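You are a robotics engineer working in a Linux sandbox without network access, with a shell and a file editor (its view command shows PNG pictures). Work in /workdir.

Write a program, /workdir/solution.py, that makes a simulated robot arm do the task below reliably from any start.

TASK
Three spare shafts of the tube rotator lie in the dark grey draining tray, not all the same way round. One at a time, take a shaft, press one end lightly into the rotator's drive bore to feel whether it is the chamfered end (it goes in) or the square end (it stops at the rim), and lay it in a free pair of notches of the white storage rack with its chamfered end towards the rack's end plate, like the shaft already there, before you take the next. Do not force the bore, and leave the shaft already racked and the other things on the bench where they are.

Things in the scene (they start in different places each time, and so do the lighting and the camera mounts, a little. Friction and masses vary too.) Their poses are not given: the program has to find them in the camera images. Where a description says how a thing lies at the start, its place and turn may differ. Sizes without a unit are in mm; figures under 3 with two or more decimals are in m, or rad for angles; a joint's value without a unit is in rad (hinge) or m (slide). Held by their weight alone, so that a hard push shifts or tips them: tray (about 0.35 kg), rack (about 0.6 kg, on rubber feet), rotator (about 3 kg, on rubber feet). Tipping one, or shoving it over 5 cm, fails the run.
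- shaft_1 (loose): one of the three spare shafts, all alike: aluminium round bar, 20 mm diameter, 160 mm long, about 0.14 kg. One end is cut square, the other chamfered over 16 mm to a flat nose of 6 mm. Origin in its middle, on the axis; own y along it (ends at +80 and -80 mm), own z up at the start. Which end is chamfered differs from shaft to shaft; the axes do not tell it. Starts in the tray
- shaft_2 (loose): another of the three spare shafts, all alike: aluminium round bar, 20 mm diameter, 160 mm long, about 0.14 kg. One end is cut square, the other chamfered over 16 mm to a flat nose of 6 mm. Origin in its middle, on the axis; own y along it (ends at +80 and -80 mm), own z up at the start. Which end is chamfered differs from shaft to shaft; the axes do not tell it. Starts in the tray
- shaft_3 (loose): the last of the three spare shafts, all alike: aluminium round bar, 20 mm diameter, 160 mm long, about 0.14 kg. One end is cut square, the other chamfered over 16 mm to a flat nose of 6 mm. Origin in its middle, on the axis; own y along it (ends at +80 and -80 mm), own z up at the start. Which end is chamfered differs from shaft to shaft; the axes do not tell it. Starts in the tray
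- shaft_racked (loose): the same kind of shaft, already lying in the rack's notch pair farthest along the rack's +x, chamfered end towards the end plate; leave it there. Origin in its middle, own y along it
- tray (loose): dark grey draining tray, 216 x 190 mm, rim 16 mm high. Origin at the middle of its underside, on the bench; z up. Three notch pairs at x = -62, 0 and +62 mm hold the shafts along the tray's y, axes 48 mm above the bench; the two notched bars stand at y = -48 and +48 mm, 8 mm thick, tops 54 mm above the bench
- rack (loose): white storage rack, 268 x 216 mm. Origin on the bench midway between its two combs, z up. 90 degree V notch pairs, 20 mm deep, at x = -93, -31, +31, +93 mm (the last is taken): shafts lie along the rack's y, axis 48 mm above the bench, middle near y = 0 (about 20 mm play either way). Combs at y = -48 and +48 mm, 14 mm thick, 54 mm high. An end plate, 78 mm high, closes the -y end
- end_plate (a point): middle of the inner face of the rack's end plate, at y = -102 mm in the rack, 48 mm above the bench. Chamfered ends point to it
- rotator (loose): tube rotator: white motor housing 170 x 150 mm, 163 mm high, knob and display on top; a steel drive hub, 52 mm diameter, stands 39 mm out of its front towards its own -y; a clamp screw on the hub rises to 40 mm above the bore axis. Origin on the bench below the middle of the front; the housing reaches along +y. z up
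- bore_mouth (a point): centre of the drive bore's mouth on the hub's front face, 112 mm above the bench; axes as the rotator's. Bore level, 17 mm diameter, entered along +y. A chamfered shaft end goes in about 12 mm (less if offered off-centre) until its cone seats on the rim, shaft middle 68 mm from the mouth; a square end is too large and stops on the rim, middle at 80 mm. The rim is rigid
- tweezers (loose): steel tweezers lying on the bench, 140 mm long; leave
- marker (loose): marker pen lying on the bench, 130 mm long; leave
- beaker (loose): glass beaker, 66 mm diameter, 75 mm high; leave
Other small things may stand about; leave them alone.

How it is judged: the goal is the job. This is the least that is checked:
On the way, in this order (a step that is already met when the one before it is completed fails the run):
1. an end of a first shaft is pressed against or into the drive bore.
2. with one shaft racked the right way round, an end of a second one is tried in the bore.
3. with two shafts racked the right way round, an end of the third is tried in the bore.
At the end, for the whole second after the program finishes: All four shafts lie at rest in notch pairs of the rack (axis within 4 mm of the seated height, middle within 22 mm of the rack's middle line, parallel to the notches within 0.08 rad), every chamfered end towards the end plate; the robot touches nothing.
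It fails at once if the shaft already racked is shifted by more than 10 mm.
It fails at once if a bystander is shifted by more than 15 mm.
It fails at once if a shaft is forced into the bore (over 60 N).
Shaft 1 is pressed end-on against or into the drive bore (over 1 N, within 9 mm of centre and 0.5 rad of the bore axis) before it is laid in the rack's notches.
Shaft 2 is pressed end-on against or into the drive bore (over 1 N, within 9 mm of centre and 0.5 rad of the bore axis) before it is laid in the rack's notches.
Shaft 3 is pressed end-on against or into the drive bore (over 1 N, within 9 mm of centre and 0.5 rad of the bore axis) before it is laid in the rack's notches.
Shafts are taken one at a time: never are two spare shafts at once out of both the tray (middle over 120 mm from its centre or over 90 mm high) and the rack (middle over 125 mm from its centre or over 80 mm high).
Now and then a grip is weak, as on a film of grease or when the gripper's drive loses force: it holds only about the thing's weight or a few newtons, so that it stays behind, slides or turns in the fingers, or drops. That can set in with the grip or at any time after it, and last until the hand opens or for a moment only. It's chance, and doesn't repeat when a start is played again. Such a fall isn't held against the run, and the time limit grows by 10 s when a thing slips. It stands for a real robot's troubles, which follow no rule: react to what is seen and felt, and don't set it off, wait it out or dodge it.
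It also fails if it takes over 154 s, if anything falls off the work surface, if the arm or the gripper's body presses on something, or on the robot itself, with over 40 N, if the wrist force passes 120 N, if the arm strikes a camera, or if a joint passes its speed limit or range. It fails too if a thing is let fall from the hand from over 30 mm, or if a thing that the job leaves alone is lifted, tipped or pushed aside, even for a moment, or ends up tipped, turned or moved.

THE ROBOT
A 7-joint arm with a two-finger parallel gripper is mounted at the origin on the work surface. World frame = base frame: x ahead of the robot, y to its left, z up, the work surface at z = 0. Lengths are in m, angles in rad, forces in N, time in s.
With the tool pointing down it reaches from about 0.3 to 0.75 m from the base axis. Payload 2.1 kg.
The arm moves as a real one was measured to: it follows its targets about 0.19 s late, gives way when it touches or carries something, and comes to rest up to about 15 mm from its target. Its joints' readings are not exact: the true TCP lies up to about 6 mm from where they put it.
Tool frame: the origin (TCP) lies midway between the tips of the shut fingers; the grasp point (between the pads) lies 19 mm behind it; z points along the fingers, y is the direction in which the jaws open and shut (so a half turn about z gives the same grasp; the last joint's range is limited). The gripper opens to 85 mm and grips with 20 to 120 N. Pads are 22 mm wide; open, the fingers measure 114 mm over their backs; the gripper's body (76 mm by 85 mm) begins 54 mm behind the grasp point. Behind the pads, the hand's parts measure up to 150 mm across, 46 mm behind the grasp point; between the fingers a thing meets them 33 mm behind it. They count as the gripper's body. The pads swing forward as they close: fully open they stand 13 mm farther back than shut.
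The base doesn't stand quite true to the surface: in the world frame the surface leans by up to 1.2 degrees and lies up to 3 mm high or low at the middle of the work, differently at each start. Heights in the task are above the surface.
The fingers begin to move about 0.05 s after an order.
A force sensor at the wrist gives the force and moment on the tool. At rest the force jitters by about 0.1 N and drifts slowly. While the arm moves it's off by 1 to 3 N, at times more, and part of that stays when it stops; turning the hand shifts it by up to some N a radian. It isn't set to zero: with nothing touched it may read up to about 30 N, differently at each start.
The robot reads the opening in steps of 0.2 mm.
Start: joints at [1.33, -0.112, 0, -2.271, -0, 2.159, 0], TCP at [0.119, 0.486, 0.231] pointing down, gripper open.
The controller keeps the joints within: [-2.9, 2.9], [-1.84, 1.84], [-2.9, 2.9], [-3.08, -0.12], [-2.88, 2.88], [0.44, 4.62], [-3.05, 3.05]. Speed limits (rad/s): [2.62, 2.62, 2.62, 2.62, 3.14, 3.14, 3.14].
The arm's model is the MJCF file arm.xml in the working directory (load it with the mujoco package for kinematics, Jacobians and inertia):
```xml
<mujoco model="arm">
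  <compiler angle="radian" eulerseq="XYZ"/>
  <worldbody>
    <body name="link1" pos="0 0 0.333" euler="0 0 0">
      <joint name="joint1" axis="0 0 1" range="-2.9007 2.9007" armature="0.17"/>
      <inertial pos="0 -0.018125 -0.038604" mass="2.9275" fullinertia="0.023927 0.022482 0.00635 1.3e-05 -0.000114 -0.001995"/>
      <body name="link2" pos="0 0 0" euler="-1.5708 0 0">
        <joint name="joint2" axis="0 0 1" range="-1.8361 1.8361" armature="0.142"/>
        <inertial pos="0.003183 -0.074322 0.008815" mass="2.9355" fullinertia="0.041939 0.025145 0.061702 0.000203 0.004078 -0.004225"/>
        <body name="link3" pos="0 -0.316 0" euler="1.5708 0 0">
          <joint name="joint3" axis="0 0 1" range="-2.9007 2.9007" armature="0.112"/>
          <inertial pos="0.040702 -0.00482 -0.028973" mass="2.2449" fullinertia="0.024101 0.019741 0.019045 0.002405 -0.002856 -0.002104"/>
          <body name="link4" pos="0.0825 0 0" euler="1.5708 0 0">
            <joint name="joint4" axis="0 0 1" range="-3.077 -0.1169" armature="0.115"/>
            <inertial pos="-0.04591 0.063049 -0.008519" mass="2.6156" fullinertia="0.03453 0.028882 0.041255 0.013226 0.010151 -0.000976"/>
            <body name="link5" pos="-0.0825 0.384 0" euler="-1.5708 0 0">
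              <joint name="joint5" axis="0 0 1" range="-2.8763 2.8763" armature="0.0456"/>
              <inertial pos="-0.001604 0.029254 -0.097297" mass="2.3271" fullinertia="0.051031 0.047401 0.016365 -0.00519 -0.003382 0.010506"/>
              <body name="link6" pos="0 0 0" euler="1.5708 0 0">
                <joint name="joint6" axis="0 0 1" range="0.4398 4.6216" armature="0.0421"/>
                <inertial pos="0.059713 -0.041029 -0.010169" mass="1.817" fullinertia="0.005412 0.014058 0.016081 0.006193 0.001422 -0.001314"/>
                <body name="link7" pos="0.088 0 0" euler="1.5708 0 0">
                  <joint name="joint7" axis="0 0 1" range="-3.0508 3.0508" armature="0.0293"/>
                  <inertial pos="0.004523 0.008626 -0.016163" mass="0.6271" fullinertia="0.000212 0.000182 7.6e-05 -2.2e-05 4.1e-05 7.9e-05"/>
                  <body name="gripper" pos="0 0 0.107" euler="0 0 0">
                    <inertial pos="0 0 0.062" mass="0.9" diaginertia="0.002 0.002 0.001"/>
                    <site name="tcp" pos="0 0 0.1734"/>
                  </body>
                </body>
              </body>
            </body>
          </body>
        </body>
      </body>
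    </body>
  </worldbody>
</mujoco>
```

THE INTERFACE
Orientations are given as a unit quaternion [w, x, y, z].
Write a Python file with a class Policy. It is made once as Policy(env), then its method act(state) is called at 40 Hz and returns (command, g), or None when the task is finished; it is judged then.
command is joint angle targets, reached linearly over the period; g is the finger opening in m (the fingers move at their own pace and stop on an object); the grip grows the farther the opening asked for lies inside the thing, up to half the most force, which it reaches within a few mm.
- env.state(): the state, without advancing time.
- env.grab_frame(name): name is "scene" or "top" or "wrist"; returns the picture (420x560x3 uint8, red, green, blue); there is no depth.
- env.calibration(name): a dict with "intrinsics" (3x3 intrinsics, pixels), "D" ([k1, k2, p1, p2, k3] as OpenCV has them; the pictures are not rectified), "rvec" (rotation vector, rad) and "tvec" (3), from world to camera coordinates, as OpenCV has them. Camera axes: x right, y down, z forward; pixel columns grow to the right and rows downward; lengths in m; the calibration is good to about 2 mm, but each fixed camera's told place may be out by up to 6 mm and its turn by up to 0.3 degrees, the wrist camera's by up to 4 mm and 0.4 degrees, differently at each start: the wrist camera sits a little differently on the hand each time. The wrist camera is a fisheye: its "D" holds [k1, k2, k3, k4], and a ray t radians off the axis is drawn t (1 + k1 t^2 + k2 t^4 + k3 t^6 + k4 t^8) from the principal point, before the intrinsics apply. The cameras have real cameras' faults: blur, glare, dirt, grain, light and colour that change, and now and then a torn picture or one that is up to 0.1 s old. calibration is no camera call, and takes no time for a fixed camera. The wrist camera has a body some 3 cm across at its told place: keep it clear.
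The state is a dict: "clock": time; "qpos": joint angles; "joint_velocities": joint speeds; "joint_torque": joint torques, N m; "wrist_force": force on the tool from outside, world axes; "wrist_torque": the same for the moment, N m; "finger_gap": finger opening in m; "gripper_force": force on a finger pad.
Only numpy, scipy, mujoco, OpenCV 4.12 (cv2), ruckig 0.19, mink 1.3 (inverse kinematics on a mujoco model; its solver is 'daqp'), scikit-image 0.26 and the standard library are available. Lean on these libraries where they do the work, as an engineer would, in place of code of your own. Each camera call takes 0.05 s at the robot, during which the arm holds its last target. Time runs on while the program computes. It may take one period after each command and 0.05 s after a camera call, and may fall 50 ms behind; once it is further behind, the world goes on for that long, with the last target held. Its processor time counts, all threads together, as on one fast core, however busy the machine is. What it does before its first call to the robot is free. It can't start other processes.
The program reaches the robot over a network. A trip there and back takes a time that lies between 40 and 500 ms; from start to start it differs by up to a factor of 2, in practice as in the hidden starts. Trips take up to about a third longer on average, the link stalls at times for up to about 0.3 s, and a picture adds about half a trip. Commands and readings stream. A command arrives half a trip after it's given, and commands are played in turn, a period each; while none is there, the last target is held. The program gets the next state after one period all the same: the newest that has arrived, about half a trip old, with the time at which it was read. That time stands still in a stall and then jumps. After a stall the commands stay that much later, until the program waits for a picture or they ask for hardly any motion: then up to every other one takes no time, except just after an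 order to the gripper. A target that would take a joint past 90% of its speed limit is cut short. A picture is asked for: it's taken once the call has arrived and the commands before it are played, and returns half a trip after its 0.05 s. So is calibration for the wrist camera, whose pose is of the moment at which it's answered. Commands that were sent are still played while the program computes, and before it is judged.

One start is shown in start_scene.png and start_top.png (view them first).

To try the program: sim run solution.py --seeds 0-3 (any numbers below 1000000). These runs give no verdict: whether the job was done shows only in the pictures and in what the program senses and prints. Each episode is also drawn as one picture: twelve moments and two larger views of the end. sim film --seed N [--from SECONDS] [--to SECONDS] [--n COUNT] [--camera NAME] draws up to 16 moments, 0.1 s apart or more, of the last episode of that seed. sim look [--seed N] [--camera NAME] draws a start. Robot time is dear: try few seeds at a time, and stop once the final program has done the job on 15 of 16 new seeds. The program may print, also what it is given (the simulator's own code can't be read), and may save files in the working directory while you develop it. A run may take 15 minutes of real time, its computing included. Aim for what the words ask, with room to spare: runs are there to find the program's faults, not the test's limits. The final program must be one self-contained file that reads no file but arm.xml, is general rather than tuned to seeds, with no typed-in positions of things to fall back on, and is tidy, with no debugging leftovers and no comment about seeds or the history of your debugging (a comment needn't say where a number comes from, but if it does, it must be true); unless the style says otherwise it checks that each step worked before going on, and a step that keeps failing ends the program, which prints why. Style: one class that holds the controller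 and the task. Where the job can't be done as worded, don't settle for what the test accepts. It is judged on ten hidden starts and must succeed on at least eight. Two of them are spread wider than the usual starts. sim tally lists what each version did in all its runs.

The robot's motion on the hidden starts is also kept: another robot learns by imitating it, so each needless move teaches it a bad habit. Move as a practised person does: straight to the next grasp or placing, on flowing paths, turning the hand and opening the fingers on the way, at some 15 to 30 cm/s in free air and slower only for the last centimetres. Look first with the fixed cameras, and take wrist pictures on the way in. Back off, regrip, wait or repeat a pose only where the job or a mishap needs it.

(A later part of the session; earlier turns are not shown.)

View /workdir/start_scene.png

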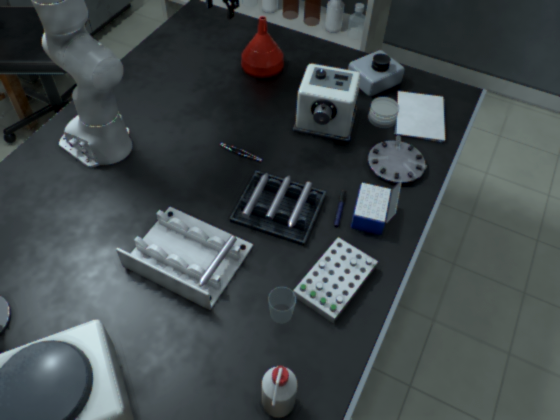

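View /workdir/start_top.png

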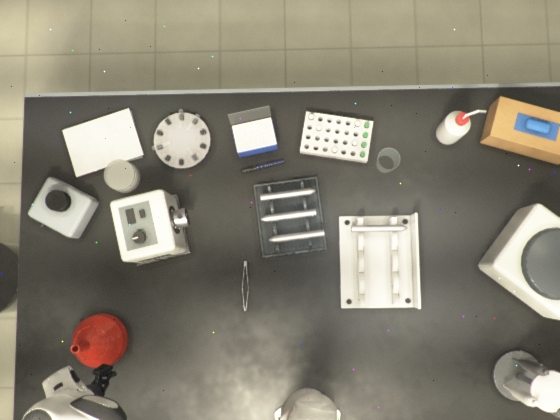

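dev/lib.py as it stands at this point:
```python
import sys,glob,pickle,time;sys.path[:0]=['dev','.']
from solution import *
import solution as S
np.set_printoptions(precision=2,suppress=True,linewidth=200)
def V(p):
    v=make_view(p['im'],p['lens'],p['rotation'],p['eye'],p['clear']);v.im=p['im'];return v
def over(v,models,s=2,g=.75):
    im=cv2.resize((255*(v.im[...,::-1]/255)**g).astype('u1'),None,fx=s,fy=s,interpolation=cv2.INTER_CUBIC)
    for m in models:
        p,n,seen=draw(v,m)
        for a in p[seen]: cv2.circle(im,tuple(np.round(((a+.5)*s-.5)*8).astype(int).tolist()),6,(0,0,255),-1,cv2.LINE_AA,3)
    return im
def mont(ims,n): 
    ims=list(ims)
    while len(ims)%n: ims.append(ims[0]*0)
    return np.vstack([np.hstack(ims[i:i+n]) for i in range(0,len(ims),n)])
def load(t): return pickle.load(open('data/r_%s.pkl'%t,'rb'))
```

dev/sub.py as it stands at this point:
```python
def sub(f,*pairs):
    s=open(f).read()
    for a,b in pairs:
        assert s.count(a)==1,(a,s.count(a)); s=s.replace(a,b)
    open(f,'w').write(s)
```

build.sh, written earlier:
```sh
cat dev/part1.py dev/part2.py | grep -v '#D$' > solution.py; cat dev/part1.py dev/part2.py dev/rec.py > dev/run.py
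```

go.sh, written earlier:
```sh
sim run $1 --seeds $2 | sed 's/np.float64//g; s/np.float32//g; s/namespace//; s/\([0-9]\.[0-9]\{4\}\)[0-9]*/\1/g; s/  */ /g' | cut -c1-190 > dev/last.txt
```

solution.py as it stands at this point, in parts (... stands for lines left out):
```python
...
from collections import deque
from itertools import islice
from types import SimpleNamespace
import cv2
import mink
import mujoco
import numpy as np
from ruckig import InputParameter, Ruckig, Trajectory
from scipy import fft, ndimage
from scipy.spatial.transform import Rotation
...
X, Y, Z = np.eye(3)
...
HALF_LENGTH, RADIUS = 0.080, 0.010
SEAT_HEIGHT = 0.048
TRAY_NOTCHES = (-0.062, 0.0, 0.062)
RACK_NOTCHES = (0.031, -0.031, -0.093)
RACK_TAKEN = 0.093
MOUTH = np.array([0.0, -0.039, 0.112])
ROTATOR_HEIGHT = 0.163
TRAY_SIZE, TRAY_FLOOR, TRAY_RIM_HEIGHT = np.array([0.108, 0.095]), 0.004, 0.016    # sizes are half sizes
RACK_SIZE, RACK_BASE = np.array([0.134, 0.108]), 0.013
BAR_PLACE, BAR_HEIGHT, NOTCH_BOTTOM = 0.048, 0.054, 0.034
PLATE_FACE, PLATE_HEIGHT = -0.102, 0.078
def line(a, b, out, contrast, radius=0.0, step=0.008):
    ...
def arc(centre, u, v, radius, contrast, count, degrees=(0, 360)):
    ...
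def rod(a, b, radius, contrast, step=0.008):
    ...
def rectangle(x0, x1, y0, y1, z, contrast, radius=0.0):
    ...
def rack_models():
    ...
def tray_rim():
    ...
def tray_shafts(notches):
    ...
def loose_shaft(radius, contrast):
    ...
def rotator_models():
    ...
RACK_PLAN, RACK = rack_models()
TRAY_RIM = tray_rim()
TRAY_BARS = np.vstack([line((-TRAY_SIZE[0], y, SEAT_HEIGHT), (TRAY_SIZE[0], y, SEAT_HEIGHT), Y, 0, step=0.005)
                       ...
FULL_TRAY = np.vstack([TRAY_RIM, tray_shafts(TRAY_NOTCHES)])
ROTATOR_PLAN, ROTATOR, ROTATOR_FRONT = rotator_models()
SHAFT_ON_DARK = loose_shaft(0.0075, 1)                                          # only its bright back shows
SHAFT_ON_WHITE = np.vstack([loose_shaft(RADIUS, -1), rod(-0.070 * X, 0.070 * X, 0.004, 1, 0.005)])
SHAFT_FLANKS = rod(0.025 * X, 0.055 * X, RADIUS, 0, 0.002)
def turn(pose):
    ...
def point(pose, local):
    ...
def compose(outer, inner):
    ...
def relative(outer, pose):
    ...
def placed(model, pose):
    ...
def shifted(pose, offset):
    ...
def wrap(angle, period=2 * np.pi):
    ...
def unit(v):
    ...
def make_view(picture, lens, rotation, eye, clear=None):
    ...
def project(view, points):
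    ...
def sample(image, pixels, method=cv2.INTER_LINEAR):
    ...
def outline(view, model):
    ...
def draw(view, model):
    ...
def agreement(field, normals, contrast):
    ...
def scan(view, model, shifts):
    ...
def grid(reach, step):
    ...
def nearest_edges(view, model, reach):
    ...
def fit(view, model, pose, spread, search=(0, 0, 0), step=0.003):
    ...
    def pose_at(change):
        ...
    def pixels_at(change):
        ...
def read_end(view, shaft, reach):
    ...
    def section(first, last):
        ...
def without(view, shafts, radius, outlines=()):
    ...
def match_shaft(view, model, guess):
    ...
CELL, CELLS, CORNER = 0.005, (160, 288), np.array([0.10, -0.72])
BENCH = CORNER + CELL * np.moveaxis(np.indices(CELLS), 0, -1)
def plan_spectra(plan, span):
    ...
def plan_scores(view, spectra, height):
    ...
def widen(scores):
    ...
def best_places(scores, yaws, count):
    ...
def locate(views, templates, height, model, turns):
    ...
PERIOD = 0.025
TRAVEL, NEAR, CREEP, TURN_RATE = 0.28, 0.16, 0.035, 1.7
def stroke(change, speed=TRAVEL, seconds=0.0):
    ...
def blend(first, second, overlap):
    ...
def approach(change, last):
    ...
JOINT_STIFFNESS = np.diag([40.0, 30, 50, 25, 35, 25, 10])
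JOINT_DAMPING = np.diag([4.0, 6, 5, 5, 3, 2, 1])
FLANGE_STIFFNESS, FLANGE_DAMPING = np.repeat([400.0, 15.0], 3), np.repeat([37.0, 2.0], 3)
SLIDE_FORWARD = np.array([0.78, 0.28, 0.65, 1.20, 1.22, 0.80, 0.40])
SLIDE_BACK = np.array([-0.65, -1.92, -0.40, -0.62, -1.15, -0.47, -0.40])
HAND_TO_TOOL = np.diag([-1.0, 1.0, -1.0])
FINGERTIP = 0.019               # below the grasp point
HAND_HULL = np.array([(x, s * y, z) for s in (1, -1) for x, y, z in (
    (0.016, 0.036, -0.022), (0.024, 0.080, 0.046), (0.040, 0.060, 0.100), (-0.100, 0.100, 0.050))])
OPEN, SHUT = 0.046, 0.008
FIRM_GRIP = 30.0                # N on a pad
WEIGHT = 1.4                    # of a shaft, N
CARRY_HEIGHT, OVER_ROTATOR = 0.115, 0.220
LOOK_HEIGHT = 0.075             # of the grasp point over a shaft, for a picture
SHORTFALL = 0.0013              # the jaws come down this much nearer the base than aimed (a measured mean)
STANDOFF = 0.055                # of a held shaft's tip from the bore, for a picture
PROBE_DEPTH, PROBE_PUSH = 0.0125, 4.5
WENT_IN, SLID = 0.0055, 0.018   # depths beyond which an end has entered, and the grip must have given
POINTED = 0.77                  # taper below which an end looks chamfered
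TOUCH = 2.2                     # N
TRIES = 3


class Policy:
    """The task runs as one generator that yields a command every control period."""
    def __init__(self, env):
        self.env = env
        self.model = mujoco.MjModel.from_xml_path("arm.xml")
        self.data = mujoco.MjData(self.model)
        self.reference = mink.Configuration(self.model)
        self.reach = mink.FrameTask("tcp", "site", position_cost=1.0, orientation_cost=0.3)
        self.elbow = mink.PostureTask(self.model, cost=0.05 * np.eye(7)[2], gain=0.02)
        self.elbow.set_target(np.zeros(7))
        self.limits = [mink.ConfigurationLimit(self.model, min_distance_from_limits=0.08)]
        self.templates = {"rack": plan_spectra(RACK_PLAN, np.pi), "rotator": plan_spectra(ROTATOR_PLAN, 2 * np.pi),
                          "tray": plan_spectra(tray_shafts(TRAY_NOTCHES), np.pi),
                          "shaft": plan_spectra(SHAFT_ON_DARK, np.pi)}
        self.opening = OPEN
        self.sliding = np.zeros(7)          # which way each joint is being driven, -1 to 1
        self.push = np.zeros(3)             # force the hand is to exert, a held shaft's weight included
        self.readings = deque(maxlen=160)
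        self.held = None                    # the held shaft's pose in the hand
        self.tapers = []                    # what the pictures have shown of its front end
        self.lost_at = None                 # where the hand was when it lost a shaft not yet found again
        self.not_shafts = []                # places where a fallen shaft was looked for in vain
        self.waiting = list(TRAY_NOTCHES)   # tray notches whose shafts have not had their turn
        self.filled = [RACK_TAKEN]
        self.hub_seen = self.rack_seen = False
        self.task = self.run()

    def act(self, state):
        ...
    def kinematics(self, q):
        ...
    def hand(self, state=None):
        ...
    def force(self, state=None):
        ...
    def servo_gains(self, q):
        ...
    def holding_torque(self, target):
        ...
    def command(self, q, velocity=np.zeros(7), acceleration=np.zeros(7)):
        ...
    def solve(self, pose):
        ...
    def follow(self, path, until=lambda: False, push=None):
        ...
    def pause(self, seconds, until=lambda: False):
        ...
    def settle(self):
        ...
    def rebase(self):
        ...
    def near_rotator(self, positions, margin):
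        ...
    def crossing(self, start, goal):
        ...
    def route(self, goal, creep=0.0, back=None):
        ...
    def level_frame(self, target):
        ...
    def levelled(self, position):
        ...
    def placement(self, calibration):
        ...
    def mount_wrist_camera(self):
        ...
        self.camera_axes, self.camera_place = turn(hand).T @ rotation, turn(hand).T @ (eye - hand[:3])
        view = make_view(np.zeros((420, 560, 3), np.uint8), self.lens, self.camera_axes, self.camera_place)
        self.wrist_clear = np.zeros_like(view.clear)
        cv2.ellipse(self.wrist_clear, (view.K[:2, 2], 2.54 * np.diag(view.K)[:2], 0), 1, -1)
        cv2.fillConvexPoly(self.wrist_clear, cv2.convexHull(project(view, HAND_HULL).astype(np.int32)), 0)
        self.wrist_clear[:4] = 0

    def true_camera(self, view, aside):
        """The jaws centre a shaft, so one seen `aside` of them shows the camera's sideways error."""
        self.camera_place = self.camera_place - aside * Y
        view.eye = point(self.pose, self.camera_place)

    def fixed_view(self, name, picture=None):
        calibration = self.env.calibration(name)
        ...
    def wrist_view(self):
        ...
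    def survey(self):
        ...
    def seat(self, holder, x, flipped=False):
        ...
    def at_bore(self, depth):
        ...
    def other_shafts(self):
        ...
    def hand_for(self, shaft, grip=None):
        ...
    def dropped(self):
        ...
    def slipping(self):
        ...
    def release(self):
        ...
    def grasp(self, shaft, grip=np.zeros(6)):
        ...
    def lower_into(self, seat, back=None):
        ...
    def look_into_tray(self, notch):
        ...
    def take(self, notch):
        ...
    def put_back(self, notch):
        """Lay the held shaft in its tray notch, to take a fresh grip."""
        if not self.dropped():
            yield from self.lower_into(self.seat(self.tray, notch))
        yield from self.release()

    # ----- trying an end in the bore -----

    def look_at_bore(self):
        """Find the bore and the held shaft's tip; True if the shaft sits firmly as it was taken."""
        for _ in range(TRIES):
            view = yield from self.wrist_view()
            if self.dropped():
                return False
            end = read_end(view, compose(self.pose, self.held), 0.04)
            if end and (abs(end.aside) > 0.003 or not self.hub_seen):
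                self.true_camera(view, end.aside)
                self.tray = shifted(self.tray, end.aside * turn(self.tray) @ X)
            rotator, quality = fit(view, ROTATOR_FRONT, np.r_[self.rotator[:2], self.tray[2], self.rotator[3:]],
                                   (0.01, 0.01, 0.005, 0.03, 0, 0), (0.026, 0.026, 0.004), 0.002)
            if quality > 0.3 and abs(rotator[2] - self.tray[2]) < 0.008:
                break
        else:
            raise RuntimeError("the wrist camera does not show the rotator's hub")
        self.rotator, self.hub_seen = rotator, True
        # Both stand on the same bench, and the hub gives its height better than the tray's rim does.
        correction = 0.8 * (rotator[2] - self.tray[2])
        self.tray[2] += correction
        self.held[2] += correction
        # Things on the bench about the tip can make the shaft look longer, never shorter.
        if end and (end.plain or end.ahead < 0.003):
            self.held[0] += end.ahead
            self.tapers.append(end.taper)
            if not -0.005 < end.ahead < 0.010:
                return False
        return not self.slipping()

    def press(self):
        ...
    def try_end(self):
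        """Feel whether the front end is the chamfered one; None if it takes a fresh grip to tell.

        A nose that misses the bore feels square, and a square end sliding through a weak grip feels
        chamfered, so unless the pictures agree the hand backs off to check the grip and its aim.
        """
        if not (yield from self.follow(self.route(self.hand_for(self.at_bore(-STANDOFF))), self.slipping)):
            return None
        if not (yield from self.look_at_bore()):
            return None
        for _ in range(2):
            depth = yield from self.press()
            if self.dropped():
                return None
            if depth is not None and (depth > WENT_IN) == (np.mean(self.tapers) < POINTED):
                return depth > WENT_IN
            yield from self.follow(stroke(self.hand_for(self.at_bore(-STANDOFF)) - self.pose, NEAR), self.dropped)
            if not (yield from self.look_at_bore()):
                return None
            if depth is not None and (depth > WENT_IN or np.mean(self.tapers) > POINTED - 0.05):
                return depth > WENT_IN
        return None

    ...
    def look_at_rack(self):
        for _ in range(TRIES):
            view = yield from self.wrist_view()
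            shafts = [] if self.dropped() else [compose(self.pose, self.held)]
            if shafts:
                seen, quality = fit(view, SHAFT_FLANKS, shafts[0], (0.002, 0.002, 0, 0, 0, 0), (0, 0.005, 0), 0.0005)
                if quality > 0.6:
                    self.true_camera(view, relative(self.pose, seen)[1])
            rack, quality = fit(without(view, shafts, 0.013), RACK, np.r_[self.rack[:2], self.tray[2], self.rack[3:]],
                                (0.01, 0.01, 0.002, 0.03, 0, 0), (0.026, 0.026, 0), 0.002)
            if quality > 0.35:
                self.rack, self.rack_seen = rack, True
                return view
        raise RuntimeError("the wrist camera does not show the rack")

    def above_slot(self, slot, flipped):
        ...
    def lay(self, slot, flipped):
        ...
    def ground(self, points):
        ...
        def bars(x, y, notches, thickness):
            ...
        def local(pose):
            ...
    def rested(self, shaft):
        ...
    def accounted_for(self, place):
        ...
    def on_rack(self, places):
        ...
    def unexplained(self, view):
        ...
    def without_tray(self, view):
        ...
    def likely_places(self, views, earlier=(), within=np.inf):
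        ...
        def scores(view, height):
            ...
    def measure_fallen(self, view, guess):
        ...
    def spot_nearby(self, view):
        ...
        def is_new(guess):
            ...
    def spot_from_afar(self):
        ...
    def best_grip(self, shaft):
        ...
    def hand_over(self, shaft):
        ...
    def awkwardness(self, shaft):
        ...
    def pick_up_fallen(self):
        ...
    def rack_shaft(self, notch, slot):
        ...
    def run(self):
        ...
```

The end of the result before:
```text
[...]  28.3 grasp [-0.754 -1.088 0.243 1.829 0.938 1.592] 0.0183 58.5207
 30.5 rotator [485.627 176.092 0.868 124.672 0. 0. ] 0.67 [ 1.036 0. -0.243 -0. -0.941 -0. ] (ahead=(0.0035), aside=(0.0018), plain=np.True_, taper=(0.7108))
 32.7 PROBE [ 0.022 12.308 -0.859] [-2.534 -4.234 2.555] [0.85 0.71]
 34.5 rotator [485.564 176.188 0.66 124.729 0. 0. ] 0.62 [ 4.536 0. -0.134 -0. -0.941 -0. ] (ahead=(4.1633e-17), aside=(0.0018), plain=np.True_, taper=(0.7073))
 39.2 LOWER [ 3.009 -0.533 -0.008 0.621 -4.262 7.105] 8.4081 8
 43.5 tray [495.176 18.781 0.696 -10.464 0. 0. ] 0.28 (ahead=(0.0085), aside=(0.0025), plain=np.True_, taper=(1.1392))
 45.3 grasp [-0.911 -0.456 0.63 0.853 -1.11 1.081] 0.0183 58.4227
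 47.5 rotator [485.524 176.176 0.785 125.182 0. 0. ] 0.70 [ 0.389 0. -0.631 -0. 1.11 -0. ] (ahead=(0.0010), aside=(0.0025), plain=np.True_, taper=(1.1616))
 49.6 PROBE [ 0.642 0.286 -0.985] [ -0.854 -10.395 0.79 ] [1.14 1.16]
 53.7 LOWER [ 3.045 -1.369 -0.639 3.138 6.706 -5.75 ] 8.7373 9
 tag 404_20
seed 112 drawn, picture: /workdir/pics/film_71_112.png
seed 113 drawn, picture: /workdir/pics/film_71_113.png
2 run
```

```bash
cd /workdir && cat dev/strips.py; cat > dev/t113.py <<'E'
from lib import *
D=load('404_20');W=[p for p in D['pics'] if p['kind']=='wrist']
ims=[]
for k in (0,1,2,4,5,8):
    p=W[k];v=V(p);m=[] if p['held'] is None else [placed(loose_shaft(.01,1),compose(p['pose'],p['held']))[::3]]
    ims.append(over(v,m,3,1)[150:850,540:1140])
cv2.imwrite('pics/b.png',mont(ims,3))
E
python dev/t113.py
```

View /workdir/pics/b.png

View /workdir/pics/part_21_113.png

```text
from lib import *
def strip(v,sh):
    s=np.arange(.125,.02,-.0005);w=np.arange(-.025,.0251,.0005);ax=turn(sh)[:,0]
    side=unit(np.cross(v.eye-sh[:3],ax))
    return sample(v.im,project(v,sh[:3]+s[:,None,None]*ax-w[:,None]*side))
def cases(files):
  for f in files:
    D=pickle.load(open(f,'rb'));P=[p for p in D['pics'] if p['kind']=='wrist']
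    for a,b in zip(P,P[1:]):
        if a['held'] is None and b['held'] is not None and abs(a['pose'][2]-.123)<.015 and np.linalg.norm(b['pose'][:2]-b['rotator'][:2])<.22:
            tr=b['tray'];x=(turn(tr).T@(a['pose'][:3]-tr[:3]))[0];x=round(x/.062)*.062
            yield f,V(a),np.r_[point(tr,np.array([x,0,.048])),tr[3]+np.pi/2,0,0],V(b),compose(b['pose'],b['held'])
if __name__=='__main__':
  ims=[]
  for f,va,sa,vb,sb in cases(sys.argv[1:]):
    col=[]
    for v,sh in((va,sa),(vb,sb)):
        im=(255*(strip(v,sh)[...,::-1]/255)**.75).astype('u1');e=read_end(v,sh,.04)
        if e:
            y=int((.045-e.ahead)*2000);c=int(50-e.aside*2000);cv2.line(im,(c-30,y),(c-20,y),(0,0,255));cv2.line(im,(c+30,y),(c+20,y),(0,0,255));cv2.putText(im,'%.2f %.1f'%(e.taper,e.ahead*1e3),(2,12),0,.45,(0,255,255))
        col.append(im[:170])
    cv2.putText(col[0],f[7:-4],(2,28),0,.4,(0,255,0));ims.append(np.vstack(col))
  cv2.imwrite('pics/a.png',cv2.resize(mont(ims,14),None,fx=1.4,fy=1.4))
```

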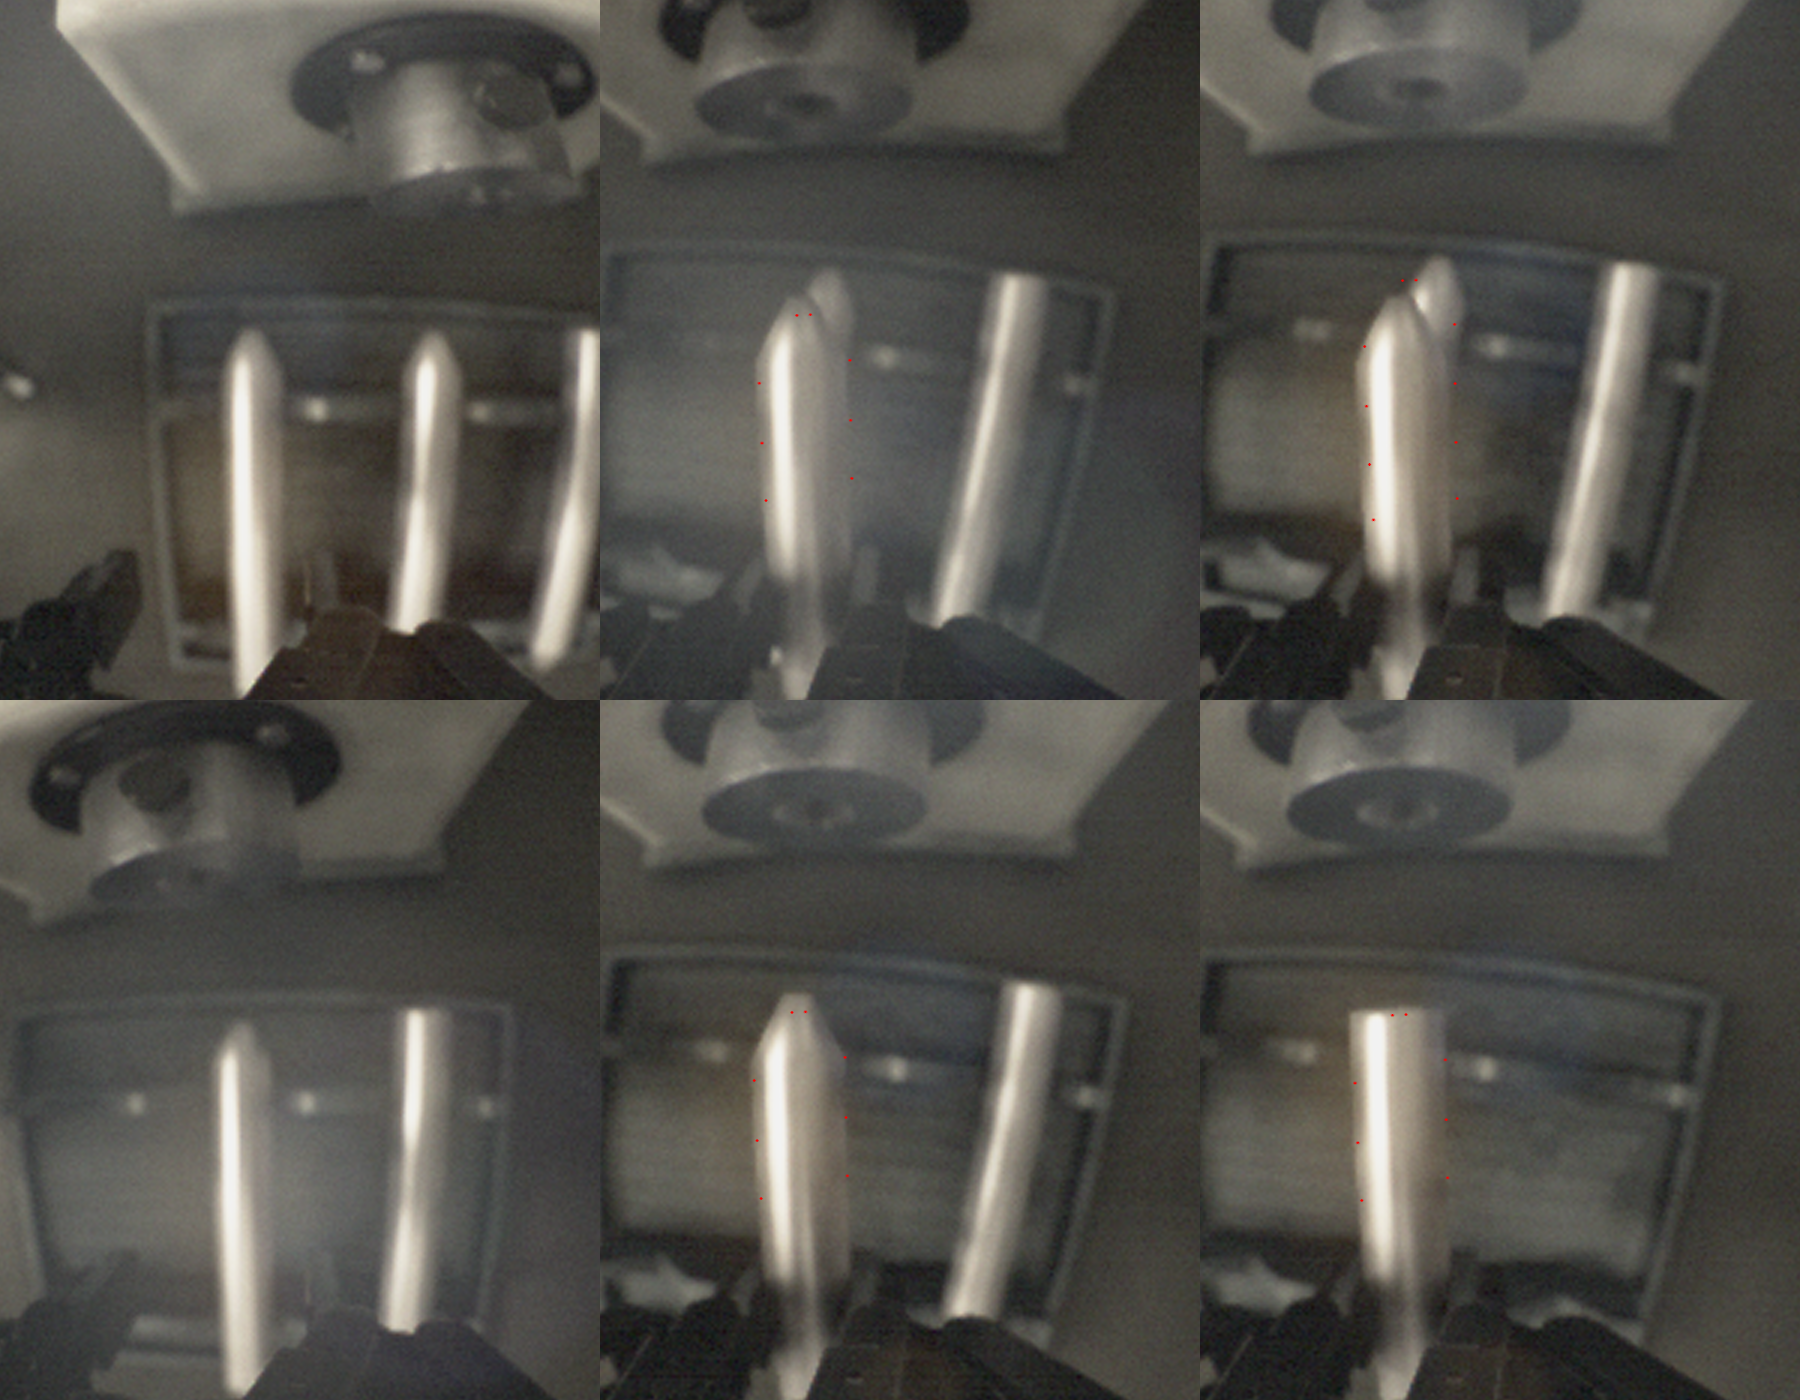

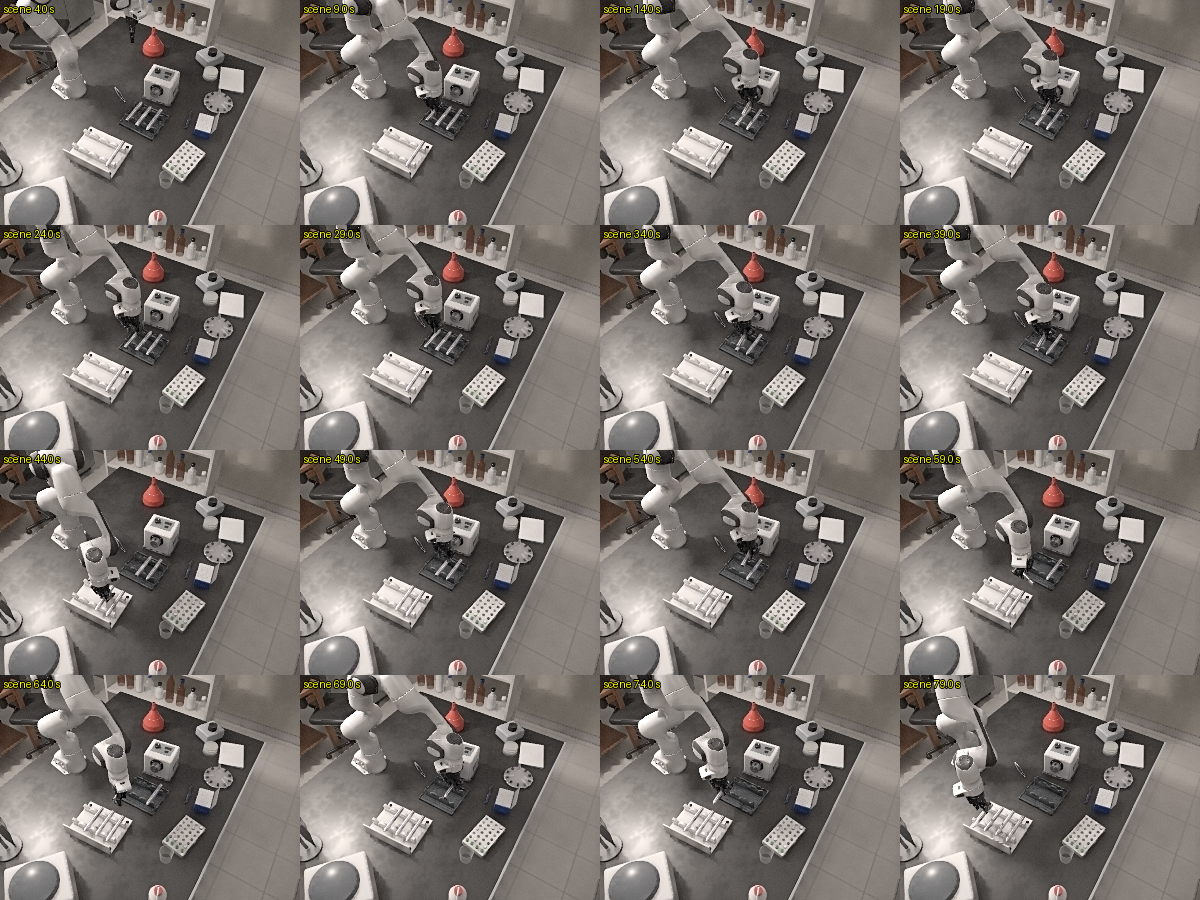

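```bash
cd /workdir && cat > dev/fl.py <<'E'
from lib import *
import os
for f in sorted(glob.glob('data/r_*.pkl')):
    D=load(f[7:-4]);W=[p for p in D['pics'] if p['kind']=='wrist']
    c0=turn(W[0]['pose']).T@(W[0]['eye']-W[0]['pose'][:3]);out=[];rack=None
    for p in W:
        if p['held'] is None or not .014<p['st']['finger_gap']<.024: continue
        v=V(p);v.eye=point(p['pose'],c0);sh=compose(p['pose'],p['held'])
        seen,q=fit(v,SHAFT_FLANKS,sh,(0.002,0.002,0,0,0,0),(0,0.005,0),0.0005);y=relative(p['pose'],seen)[1]*1e3
        if np.linalg.norm(p['pose'][:2]-p['rotator'][:2])<.22:
            e=read_end(v,sh,.04);tip=point(sh,HALF_LENGTH*X);ray=tip-v.eye
            b=turn(p['tray']).T@(v.eye+ray*(p['tray'][2]+SEAT_HEIGHT-v.eye[2])/ray[2]-p['tray'][:3])
            out.append('[e%5.1f f%5.1f q%.2f%s]'%(e.aside*1e3 if e else 99,y,q,' B%.0f,%.0f'%(b[0]*1e3,b[1]*1e3) if abs(b[1])<.13 else ''))
        else: rack='rack %5.1f q%.2f'%(y,q)
    print(f[7:-4].ljust(7),rack,' '.join(out))
print(c0)
E
python dev/fl.py
```

```text
393_8   rack   1.2 q0.82 [e  2.4 f  0.9 q0.55] [e  3.0 f  1.5 q0.49] [e  4.2 f  1.9 q0.49]
396_6   rack  -0.8 q0.74 [e -2.9 f -0.8 q0.59] [e -2.4 f -0.7 q0.61] [e -2.2 f -0.7 q0.66]
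397_10  rack   1.0 q0.51 [e  0.3 f  0.7 q0.50] [e  0.3 f  0.9 q0.50] [e  0.9 f  1.2 q0.38] [e  0.7 f  1.1 q0.45]
400_5   rack   4.2 q0.48 [e  0.7 f  5.7 q0.47] [e  4.8 f  3.1 q0.14] [e  4.5 f  3.6 q0.26] [e  4.5 f -4.5 q0.32]
401_33  rack   0.3 q0.80 [e  1.4 f  0.2 q0.29] [e  1.3 f -0.0 q0.21] [e  1.7 f  0.4 q0.38]
401_34  rack   2.5 q0.82 [e  3.0 f  2.6 q0.41] [e  2.9 f  2.6 q0.50] [e  3.4 f  2.8 q0.55]
403_30  rack   3.3 q0.70 [e  2.7 f  3.1 q0.78] [e  3.3 f  3.6 q0.81] [e  3.1 f  3.4 q0.85] [e  3.5 f  3.7 q0.79]
403_37  rack  -0.7 q0.72 [e -2.4 f -1.0 q0.58 B-63,126] [e -2.3 f -0.7 q0.57 B-66,127] [e -2.7 f -0.7 q0.57 B-65,128] [e -2.1 f -0.5 q0.63 B-69,127]
404_20  rack   1.0 q0.66 [e -1.0 f  0.5 q0.20 B-8,64] [e -2.6 f  0.6 q0.25 B-11,73] [e  2.8 f  1.2 q0.44 B-12,69] [e  2.8 f  1.1 q0.46 B-11,70] [e  3.5 f  1.4 q0.33 B-9,68]
404_33  rack  -1.7 q0.91 [e -0.4 f -1.6 q0.50] [e -0.4 f -1.2 q0.50] [e  0.2 f -1.1 q0.49]
406_2   rack   1.1 q0.78 [e  1.0 f -1.5 q0.08] [e  1.2 f  0.3 q0.00] [e  1.3 f -3.3 q0.22]
414_24  None 
414_41  rack   4.9 q0.66 [e  4.0 f  1.4 q0.42] [e  4.5 f  1.5 q0.41] [e  4.6 f  1.8 q0.41] [e  4.9 f  2.2 q0.36]
417_21  rack   1.3 q0.64 [e  0.3 f  1.1 q0.48] [e  0.2 f  1.2 q0.60] [e -0.4 f  0.8 q0.47]
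418_17  rack   1.8 q0.63 [e  1.6 f  1.4 q0.68] [e  1.7 f  1.5 q0.87] [e  1.7 f  1.6 q0.84] [e  1.8 f  1.6 q0.89]
419_12  rack   0.5 q0.46 [e  0.9 f  0.6 q0.79] [e  0.9 f  0.5 q0.72] [e  0.7 f  0.6 q0.78] [e  0.9 f  0.5 q0.76]
421_34  rack   0.1 q0.57 [e -0.4 f -0.2 q0.84] [e -1.3 f -0.2 q0.77] [e -0.5 f -0.2 q0.75]
422_15  rack   1.1 q0.71 [e  2.8 f  0.8 q0.28] [e  2.7 f  0.8 q0.30] [e  2.8 f  1.1 q0.30] [e  3.0 f  1.4 q0.35]
424_38  rack   1.4 q0.54 [e  0.1 f  1.4 q0.47 B-100,106] [e  0.1 f  1.6 q0.43 B-99,97] [e  0.1 f  1.6 q0.43 B-99,98] [e  0.5 f  1.6 q0.49 B-98,98]
425_38  rack   1.4 q0.89 [e  2.4 f  1.0 q0.15] [e  2.1 f -2.9 q0.44] [e  1.9 f -2.1 q0.42]
429_34  rack   2.1 q0.70 [e  2.6 f  1.6 q0.46] [e  3.3 f  1.9 q0.58] [e  3.5 f  2.3 q0.32] [e  3.6 f  2.3 q0.29] [e  4.0 f  2.1 q0.35]
430_7   rack  -0.3 q0.68 [e  1.6 f -0.0 q0.55 B110,100] [e  2.4 f  0.2 q0.53 B116,97] [e  2.3 f  0.3 q0.38 B115,96]
[ 0.07 -0.02  0.12]
```

```bash
cd /workdir && cp solution.py old/v12.py && python - <<'E'
import sys;sys.path.insert(0,'dev')
from sub import sub
sub('dev/part2.py',
("POINTED = 0.77                  # taper below which an end looks chamfered",
 "POINTED, LEEWAY = 0.82, 0.08    # taper below which an end looks chamfered, and how far that may be out"),
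("self.hub_seen = self.rack_seen = False","self.hub_seen = self.rack_seen = self.tip_seen = False"),
('''    def true_camera(self, view, aside):
''','''    def flank_offset(self, view):
        """How far aside of the jaws the held shaft's flanks appear, or None if they are unclear."""
        seen, quality = fit(view, SHAFT_FLANKS, compose(self.pose, self.held),
                            (0.002, 0.002, 0, 0, 0, 0), (0, 0.005, 0), 0.0005)
        print('flanks', relative(self.pose, seen)[1] * 1e3, '%.2f' % quality)  #D
        return relative(self.pose, seen)[1] if quality > 0.45 else None

    def true_camera(self, view, aside):
'''),
('''    def look_at_bore(self):
''','''    def read_held_end(self, view):
        """Measure the held shaft's front end, unless a shaft in the tray shows just behind it."""
        shaft = compose(self.pose, self.held)
        sight = point(shaft, HALF_LENGTH * X) - view.eye
        behind = view.eye + sight * (self.tray[2] + SEAT_HEIGHT - view.eye[2]) / sight[2]
        x, y, _ = (behind - self.tray[:3]) @ turn(self.tray)
        if abs(y) < 0.13 and any(abs(x - notch) < 0.045 for notch in self.waiting):
            return None
        return read_end(view, shaft, 0.04)

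    def look_at_bore(self):
'''),
('''            end = read_end(view, compose(self.pose, self.held), 0.04)
            if end and (abs(end.aside) > 0.003 or not self.hub_seen):
                self.true_camera(view, end.aside)
                self.tray = shifted(self.tray, end.aside * turn(self.tray) @ X)
''','''            end, aside = self.read_held_end(view), self.flank_offset(view)
            if aside is None and end and (abs(end.aside) > 0.003 or not self.hub_seen):
                aside = end.aside
            if aside is not None:
                self.true_camera(view, aside)
                self.tray = shifted(self.tray, aside * turn(self.tray) @ X)
'''),
('''        if end and (end.plain or end.ahead < 0.003):
''','''        self.tip_seen = end is not None and (end.plain or end.ahead < 0.003)
        if self.tip_seen:
'''),
('''            if depth is not None and (depth > WENT_IN) == (np.mean(self.tapers) < POINTED):
                return depth > WENT_IN
''','''            went_in = depth is not None and depth > WENT_IN
            if depth is not None and went_in == (np.mean(self.tapers) < POINTED):
                return went_in
'''),
('''            if depth is not None and (depth > WENT_IN or np.mean(self.tapers) > POINTED - 0.05):
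                return depth > WENT_IN
''','''            in_doubt = abs(np.mean(self.tapers) - POINTED) < LEEWAY
            agreed = went_in == (np.mean(self.tapers) < POINTED)
            if depth is not None and (agreed or in_doubt or went_in and self.tip_seen):
                return went_in
'''),
('''            if shafts:
                seen, quality = fit(view, SHAFT_FLANKS, shafts[0], (0.002, 0.002, 0, 0, 0, 0), (0, 0.005, 0), 0.0005)
                print('flanks', relative(self.pose, seen)[1] * 1e3, '%.2f' % quality)  #D
                if quality > 0.6:
                    self.true_camera(view, relative(self.pose, seen)[1])
''','''            if shafts and (aside := self.flank_offset(view)) is not None:
                self.true_camera(view, aside)
'''))
E
sh dev/build.sh; sed -n '/def try_end/,/----- racking/p' solution.py; sh dev/go.sh dev/run.py 113,105 || true; cat dev/last.txt
```

```text
    def try_end(self):
        """Feel whether the front end is the chamfered one; None if it takes a fresh grip to tell.

        A nose that misses the bore feels square, and a square end sliding through a weak grip feels
        chamfered, so unless the pictures agree the hand backs off to check the grip and its aim.
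        """
        if not (yield from self.follow(self.route(self.hand_for(self.at_bore(-STANDOFF))), self.slipping)):
            return None
        if not (yield from self.look_at_bore()):
            return None
        for _ in range(2):
            depth = yield from self.press()
            if self.dropped():
                return None
            went_in = depth is not None and depth > WENT_IN
            if depth is not None and went_in == (np.mean(self.tapers) < POINTED):
                return went_in
            yield from self.follow(stroke(self.hand_for(self.at_bore(-STANDOFF)) - self.pose, NEAR), self.dropped)
            if not (yield from self.look_at_bore()):
                return None
            in_doubt = abs(np.mean(self.tapers) - POINTED) < LEEWAY
            agreed = went_in == (np.mean(self.tapers) < POINTED)
            if depth is not None and (agreed or in_doubt or went_in and self.tip_seen):
                return went_in
        return None

    # ----- racking -----
seed 113: ran (52.27 s, 0.33 s of it while the program computed)
 peaks (forces smoothed over 0.04 s; joint_speed as a share of its limit): {'wrist_N': 10.67, 'joint_speed': 0.66}
 printed:
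 survey rotator [0.483 0.176 0. 0.128 0. 0. ] 0.8403
 survey tray [ 0.49 0.022 0. -0.005 0. 0. ] 0.6741
 survey rack [ 0.405 -0.268 0. 0.065 0. 0. ] 0.9875
 6.5 tray [494.862 17.974 2.98 -5.453 0. 0. ] 0.38 (ahead=(-0.0004), aside=(0.0020), plain=np.True_, taper=(0.7422))
 8.6 grasp [-0.841 -0.399 0.712 0.606 0.059 1.29 ] 0.0183 58.3530
 flanks 0.6694 0.28
 10.9 rotator [484.596 176.174 0.63 128.036 0. 0. ] 0.62 [ 0.343 0. -0.712 -0. -0.059 -0. ] None
 12.9 PROBE [0.703 8.975 0.094] [-2.488 -5.456 2.682] [0.74]
 flanks 0.9287 0.74
 17.1 rack [ 402.65 -275.649 1.307 58.954 0. 0. ] 0.73
 19.1 LOWER [ 2.717 0.412 0.986 0.785 -3.102 6.257] 9.1773 6
 23.4 tray [495.154 18.474 1.1 -8.334 0. 0. ] 0.31 (ahead=(-0.0004), aside=(0.0020), plain=np.True_, taper=(0.8454))
 25.4 grasp [-0.832 -1.376 0.646 1.345 0.705 1.298] 0.0183 58.3958
 flanks 0.0772 0.27
 27.5 rotator [485.496 176.187 0.836 125.77 0. 0. ] 0.65 [ 1.326 0. -0.646 -0. -0.707 -0. ] (ahead=(0.0035), aside=(0.0017), plain=np.True_, taper=(0.7131))
 29.7 PROBE [ 0.066 12.481 -0.852] [-3.355 -4.31 2.716] [0.85 0.71]
 34.2 LOWER [ 2.896 -0.5 0.116 1.015 -4.101 6.366] 9.2456 5
 38.5 tray [494.782 18.795 0.889 -7.472 0. 0. ] 0.28 (ahead=(0.0085), aside=(0.0025), plain=np.True_, taper=(1.0733))
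 40.5 grasp [-0.913 -0.64 0.61 0.8 -0.767 1.116] 0.0183 58.4196
 flanks 0.1977 0.29
 42.7 rotator [485.446 176.24 0.758 124.848 0. 0. ] 0.68 [ 0.574 0. -0.611 -0. 0.766 -0. ] (ahead=(0.0005), aside=(0.0023), plain=np.True_, taper=(1.1435))
 44.6 PROBE [ 0.636 -0.093 -0.96 ] [ -1.811 -11.019 0.521] [1.07 1.14]
 48.6 LOWER [ 2.923 -1.066 -0.65 2.899 6.455 -5.474] 8.7846 5
 tag 404_20
seed 105: ran (45.49 s, 0.46 s of it while the program computed)
 peaks (forces smoothed over 0.04 s; joint_speed as a share of its limit): {'wrist_N': 11.67, 'joint_speed': 0.71}
 printed:
 survey tray [0.487 0.102 0. 0.294 0. 0. ] 0.6984
 survey rack [ 0.451 -0.271 0. 0.066 0. 0. ] 0.9883
 survey rotator [0.465 0.254 0. 0.41 0. 0. ] 0.8210
 5.3 tray [492.497 97.75 2.893 295.847 0. 0. ] 0.44 (ahead=(-0.0039), aside=(-0.0010), plain=np.True_, taper=(1.0305))
 6.9 grasp [-1.188 -0.664 0.523 0.953 0.086 1.89 ] 0.0183 58.5316
 flanks 0.6850 0.39
 9.0 rotator [470.021 245.982 2.491 398.018 0. 0. ] 0.58 [ 0.449 -0. -0.523 -0. -0.087 -0. ] None
 10.9 PROBE [ 0.07 -2.113 -0.787] [ 0. -11.207 -0.012] [1.03]
 flanks -2.1229 0.89
 14.1 rack [ 448.699 -283.277 4.013 60.832 0. 0. ] 0.84
 16.0 LOWER [ 1.017 0.76 -0.125 1.126 0.096 -1.888] 8.6961 8
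 19.4 tray [492.683 98.019 2.571 296.464 0. 0. ] 0.48 (ahead=(0.0005), aside=(-0.0012), plain=np.True_, taper=(0.4354))
 21.0 grasp [-0.656 -1.319 1.187 1.33 0.066 1.247] 0.0183 58.4632
 flanks -0.0207 0.57
 23.0 rotator [468.518 245.076 2.325 404.849 0. 0. ] 0.60 [ 1.199 0. -1.187 -0. -0.067 -0. ] None
 24.7 PROBE [0.335 9.821 0.501] [ 0.288 -5.433 0.199] [0.44]
 28.9 LOWER [ 1.171 1.11 -0.983 -0.282 0.187 3.558] 7.7711 7
 32.7 tray [492.493 97.978 2.375 296.234 0. 0. ] 0.47 (ahead=(0.0045), aside=(-0.0018), plain=np.True_, taper=(0.4240))
 34.3 grasp [-0.93 -1.13 0.564 0.433 -1.165 0.939] 0.0183 60.0683
 flanks 0.4523 0.55
 36.1 rotator [468.232 245.905 1.137 404.87 0. 0. ] 0.62 [ 0.914 0. -0.565 -0. 1.164 -0. ] (ahead=(0.0010), aside=(-0.0009), plain=np.False_, taper=(0.3790))
 38.0 PROBE [ 0.231 10.858 0.469] [-0.099 -4.005 0.136] [0.42 0.38]
 42.1 LOWER [ 1.241 1.117 -2.492 -0.274 0.221 3.455] 6.9016 7
 tag 397_27
seed 105 drawn, picture: /workdir/pics/film_73_105.png
seed 113 drawn, picture: /workdir/pics/film_73_113.png
2 run
```

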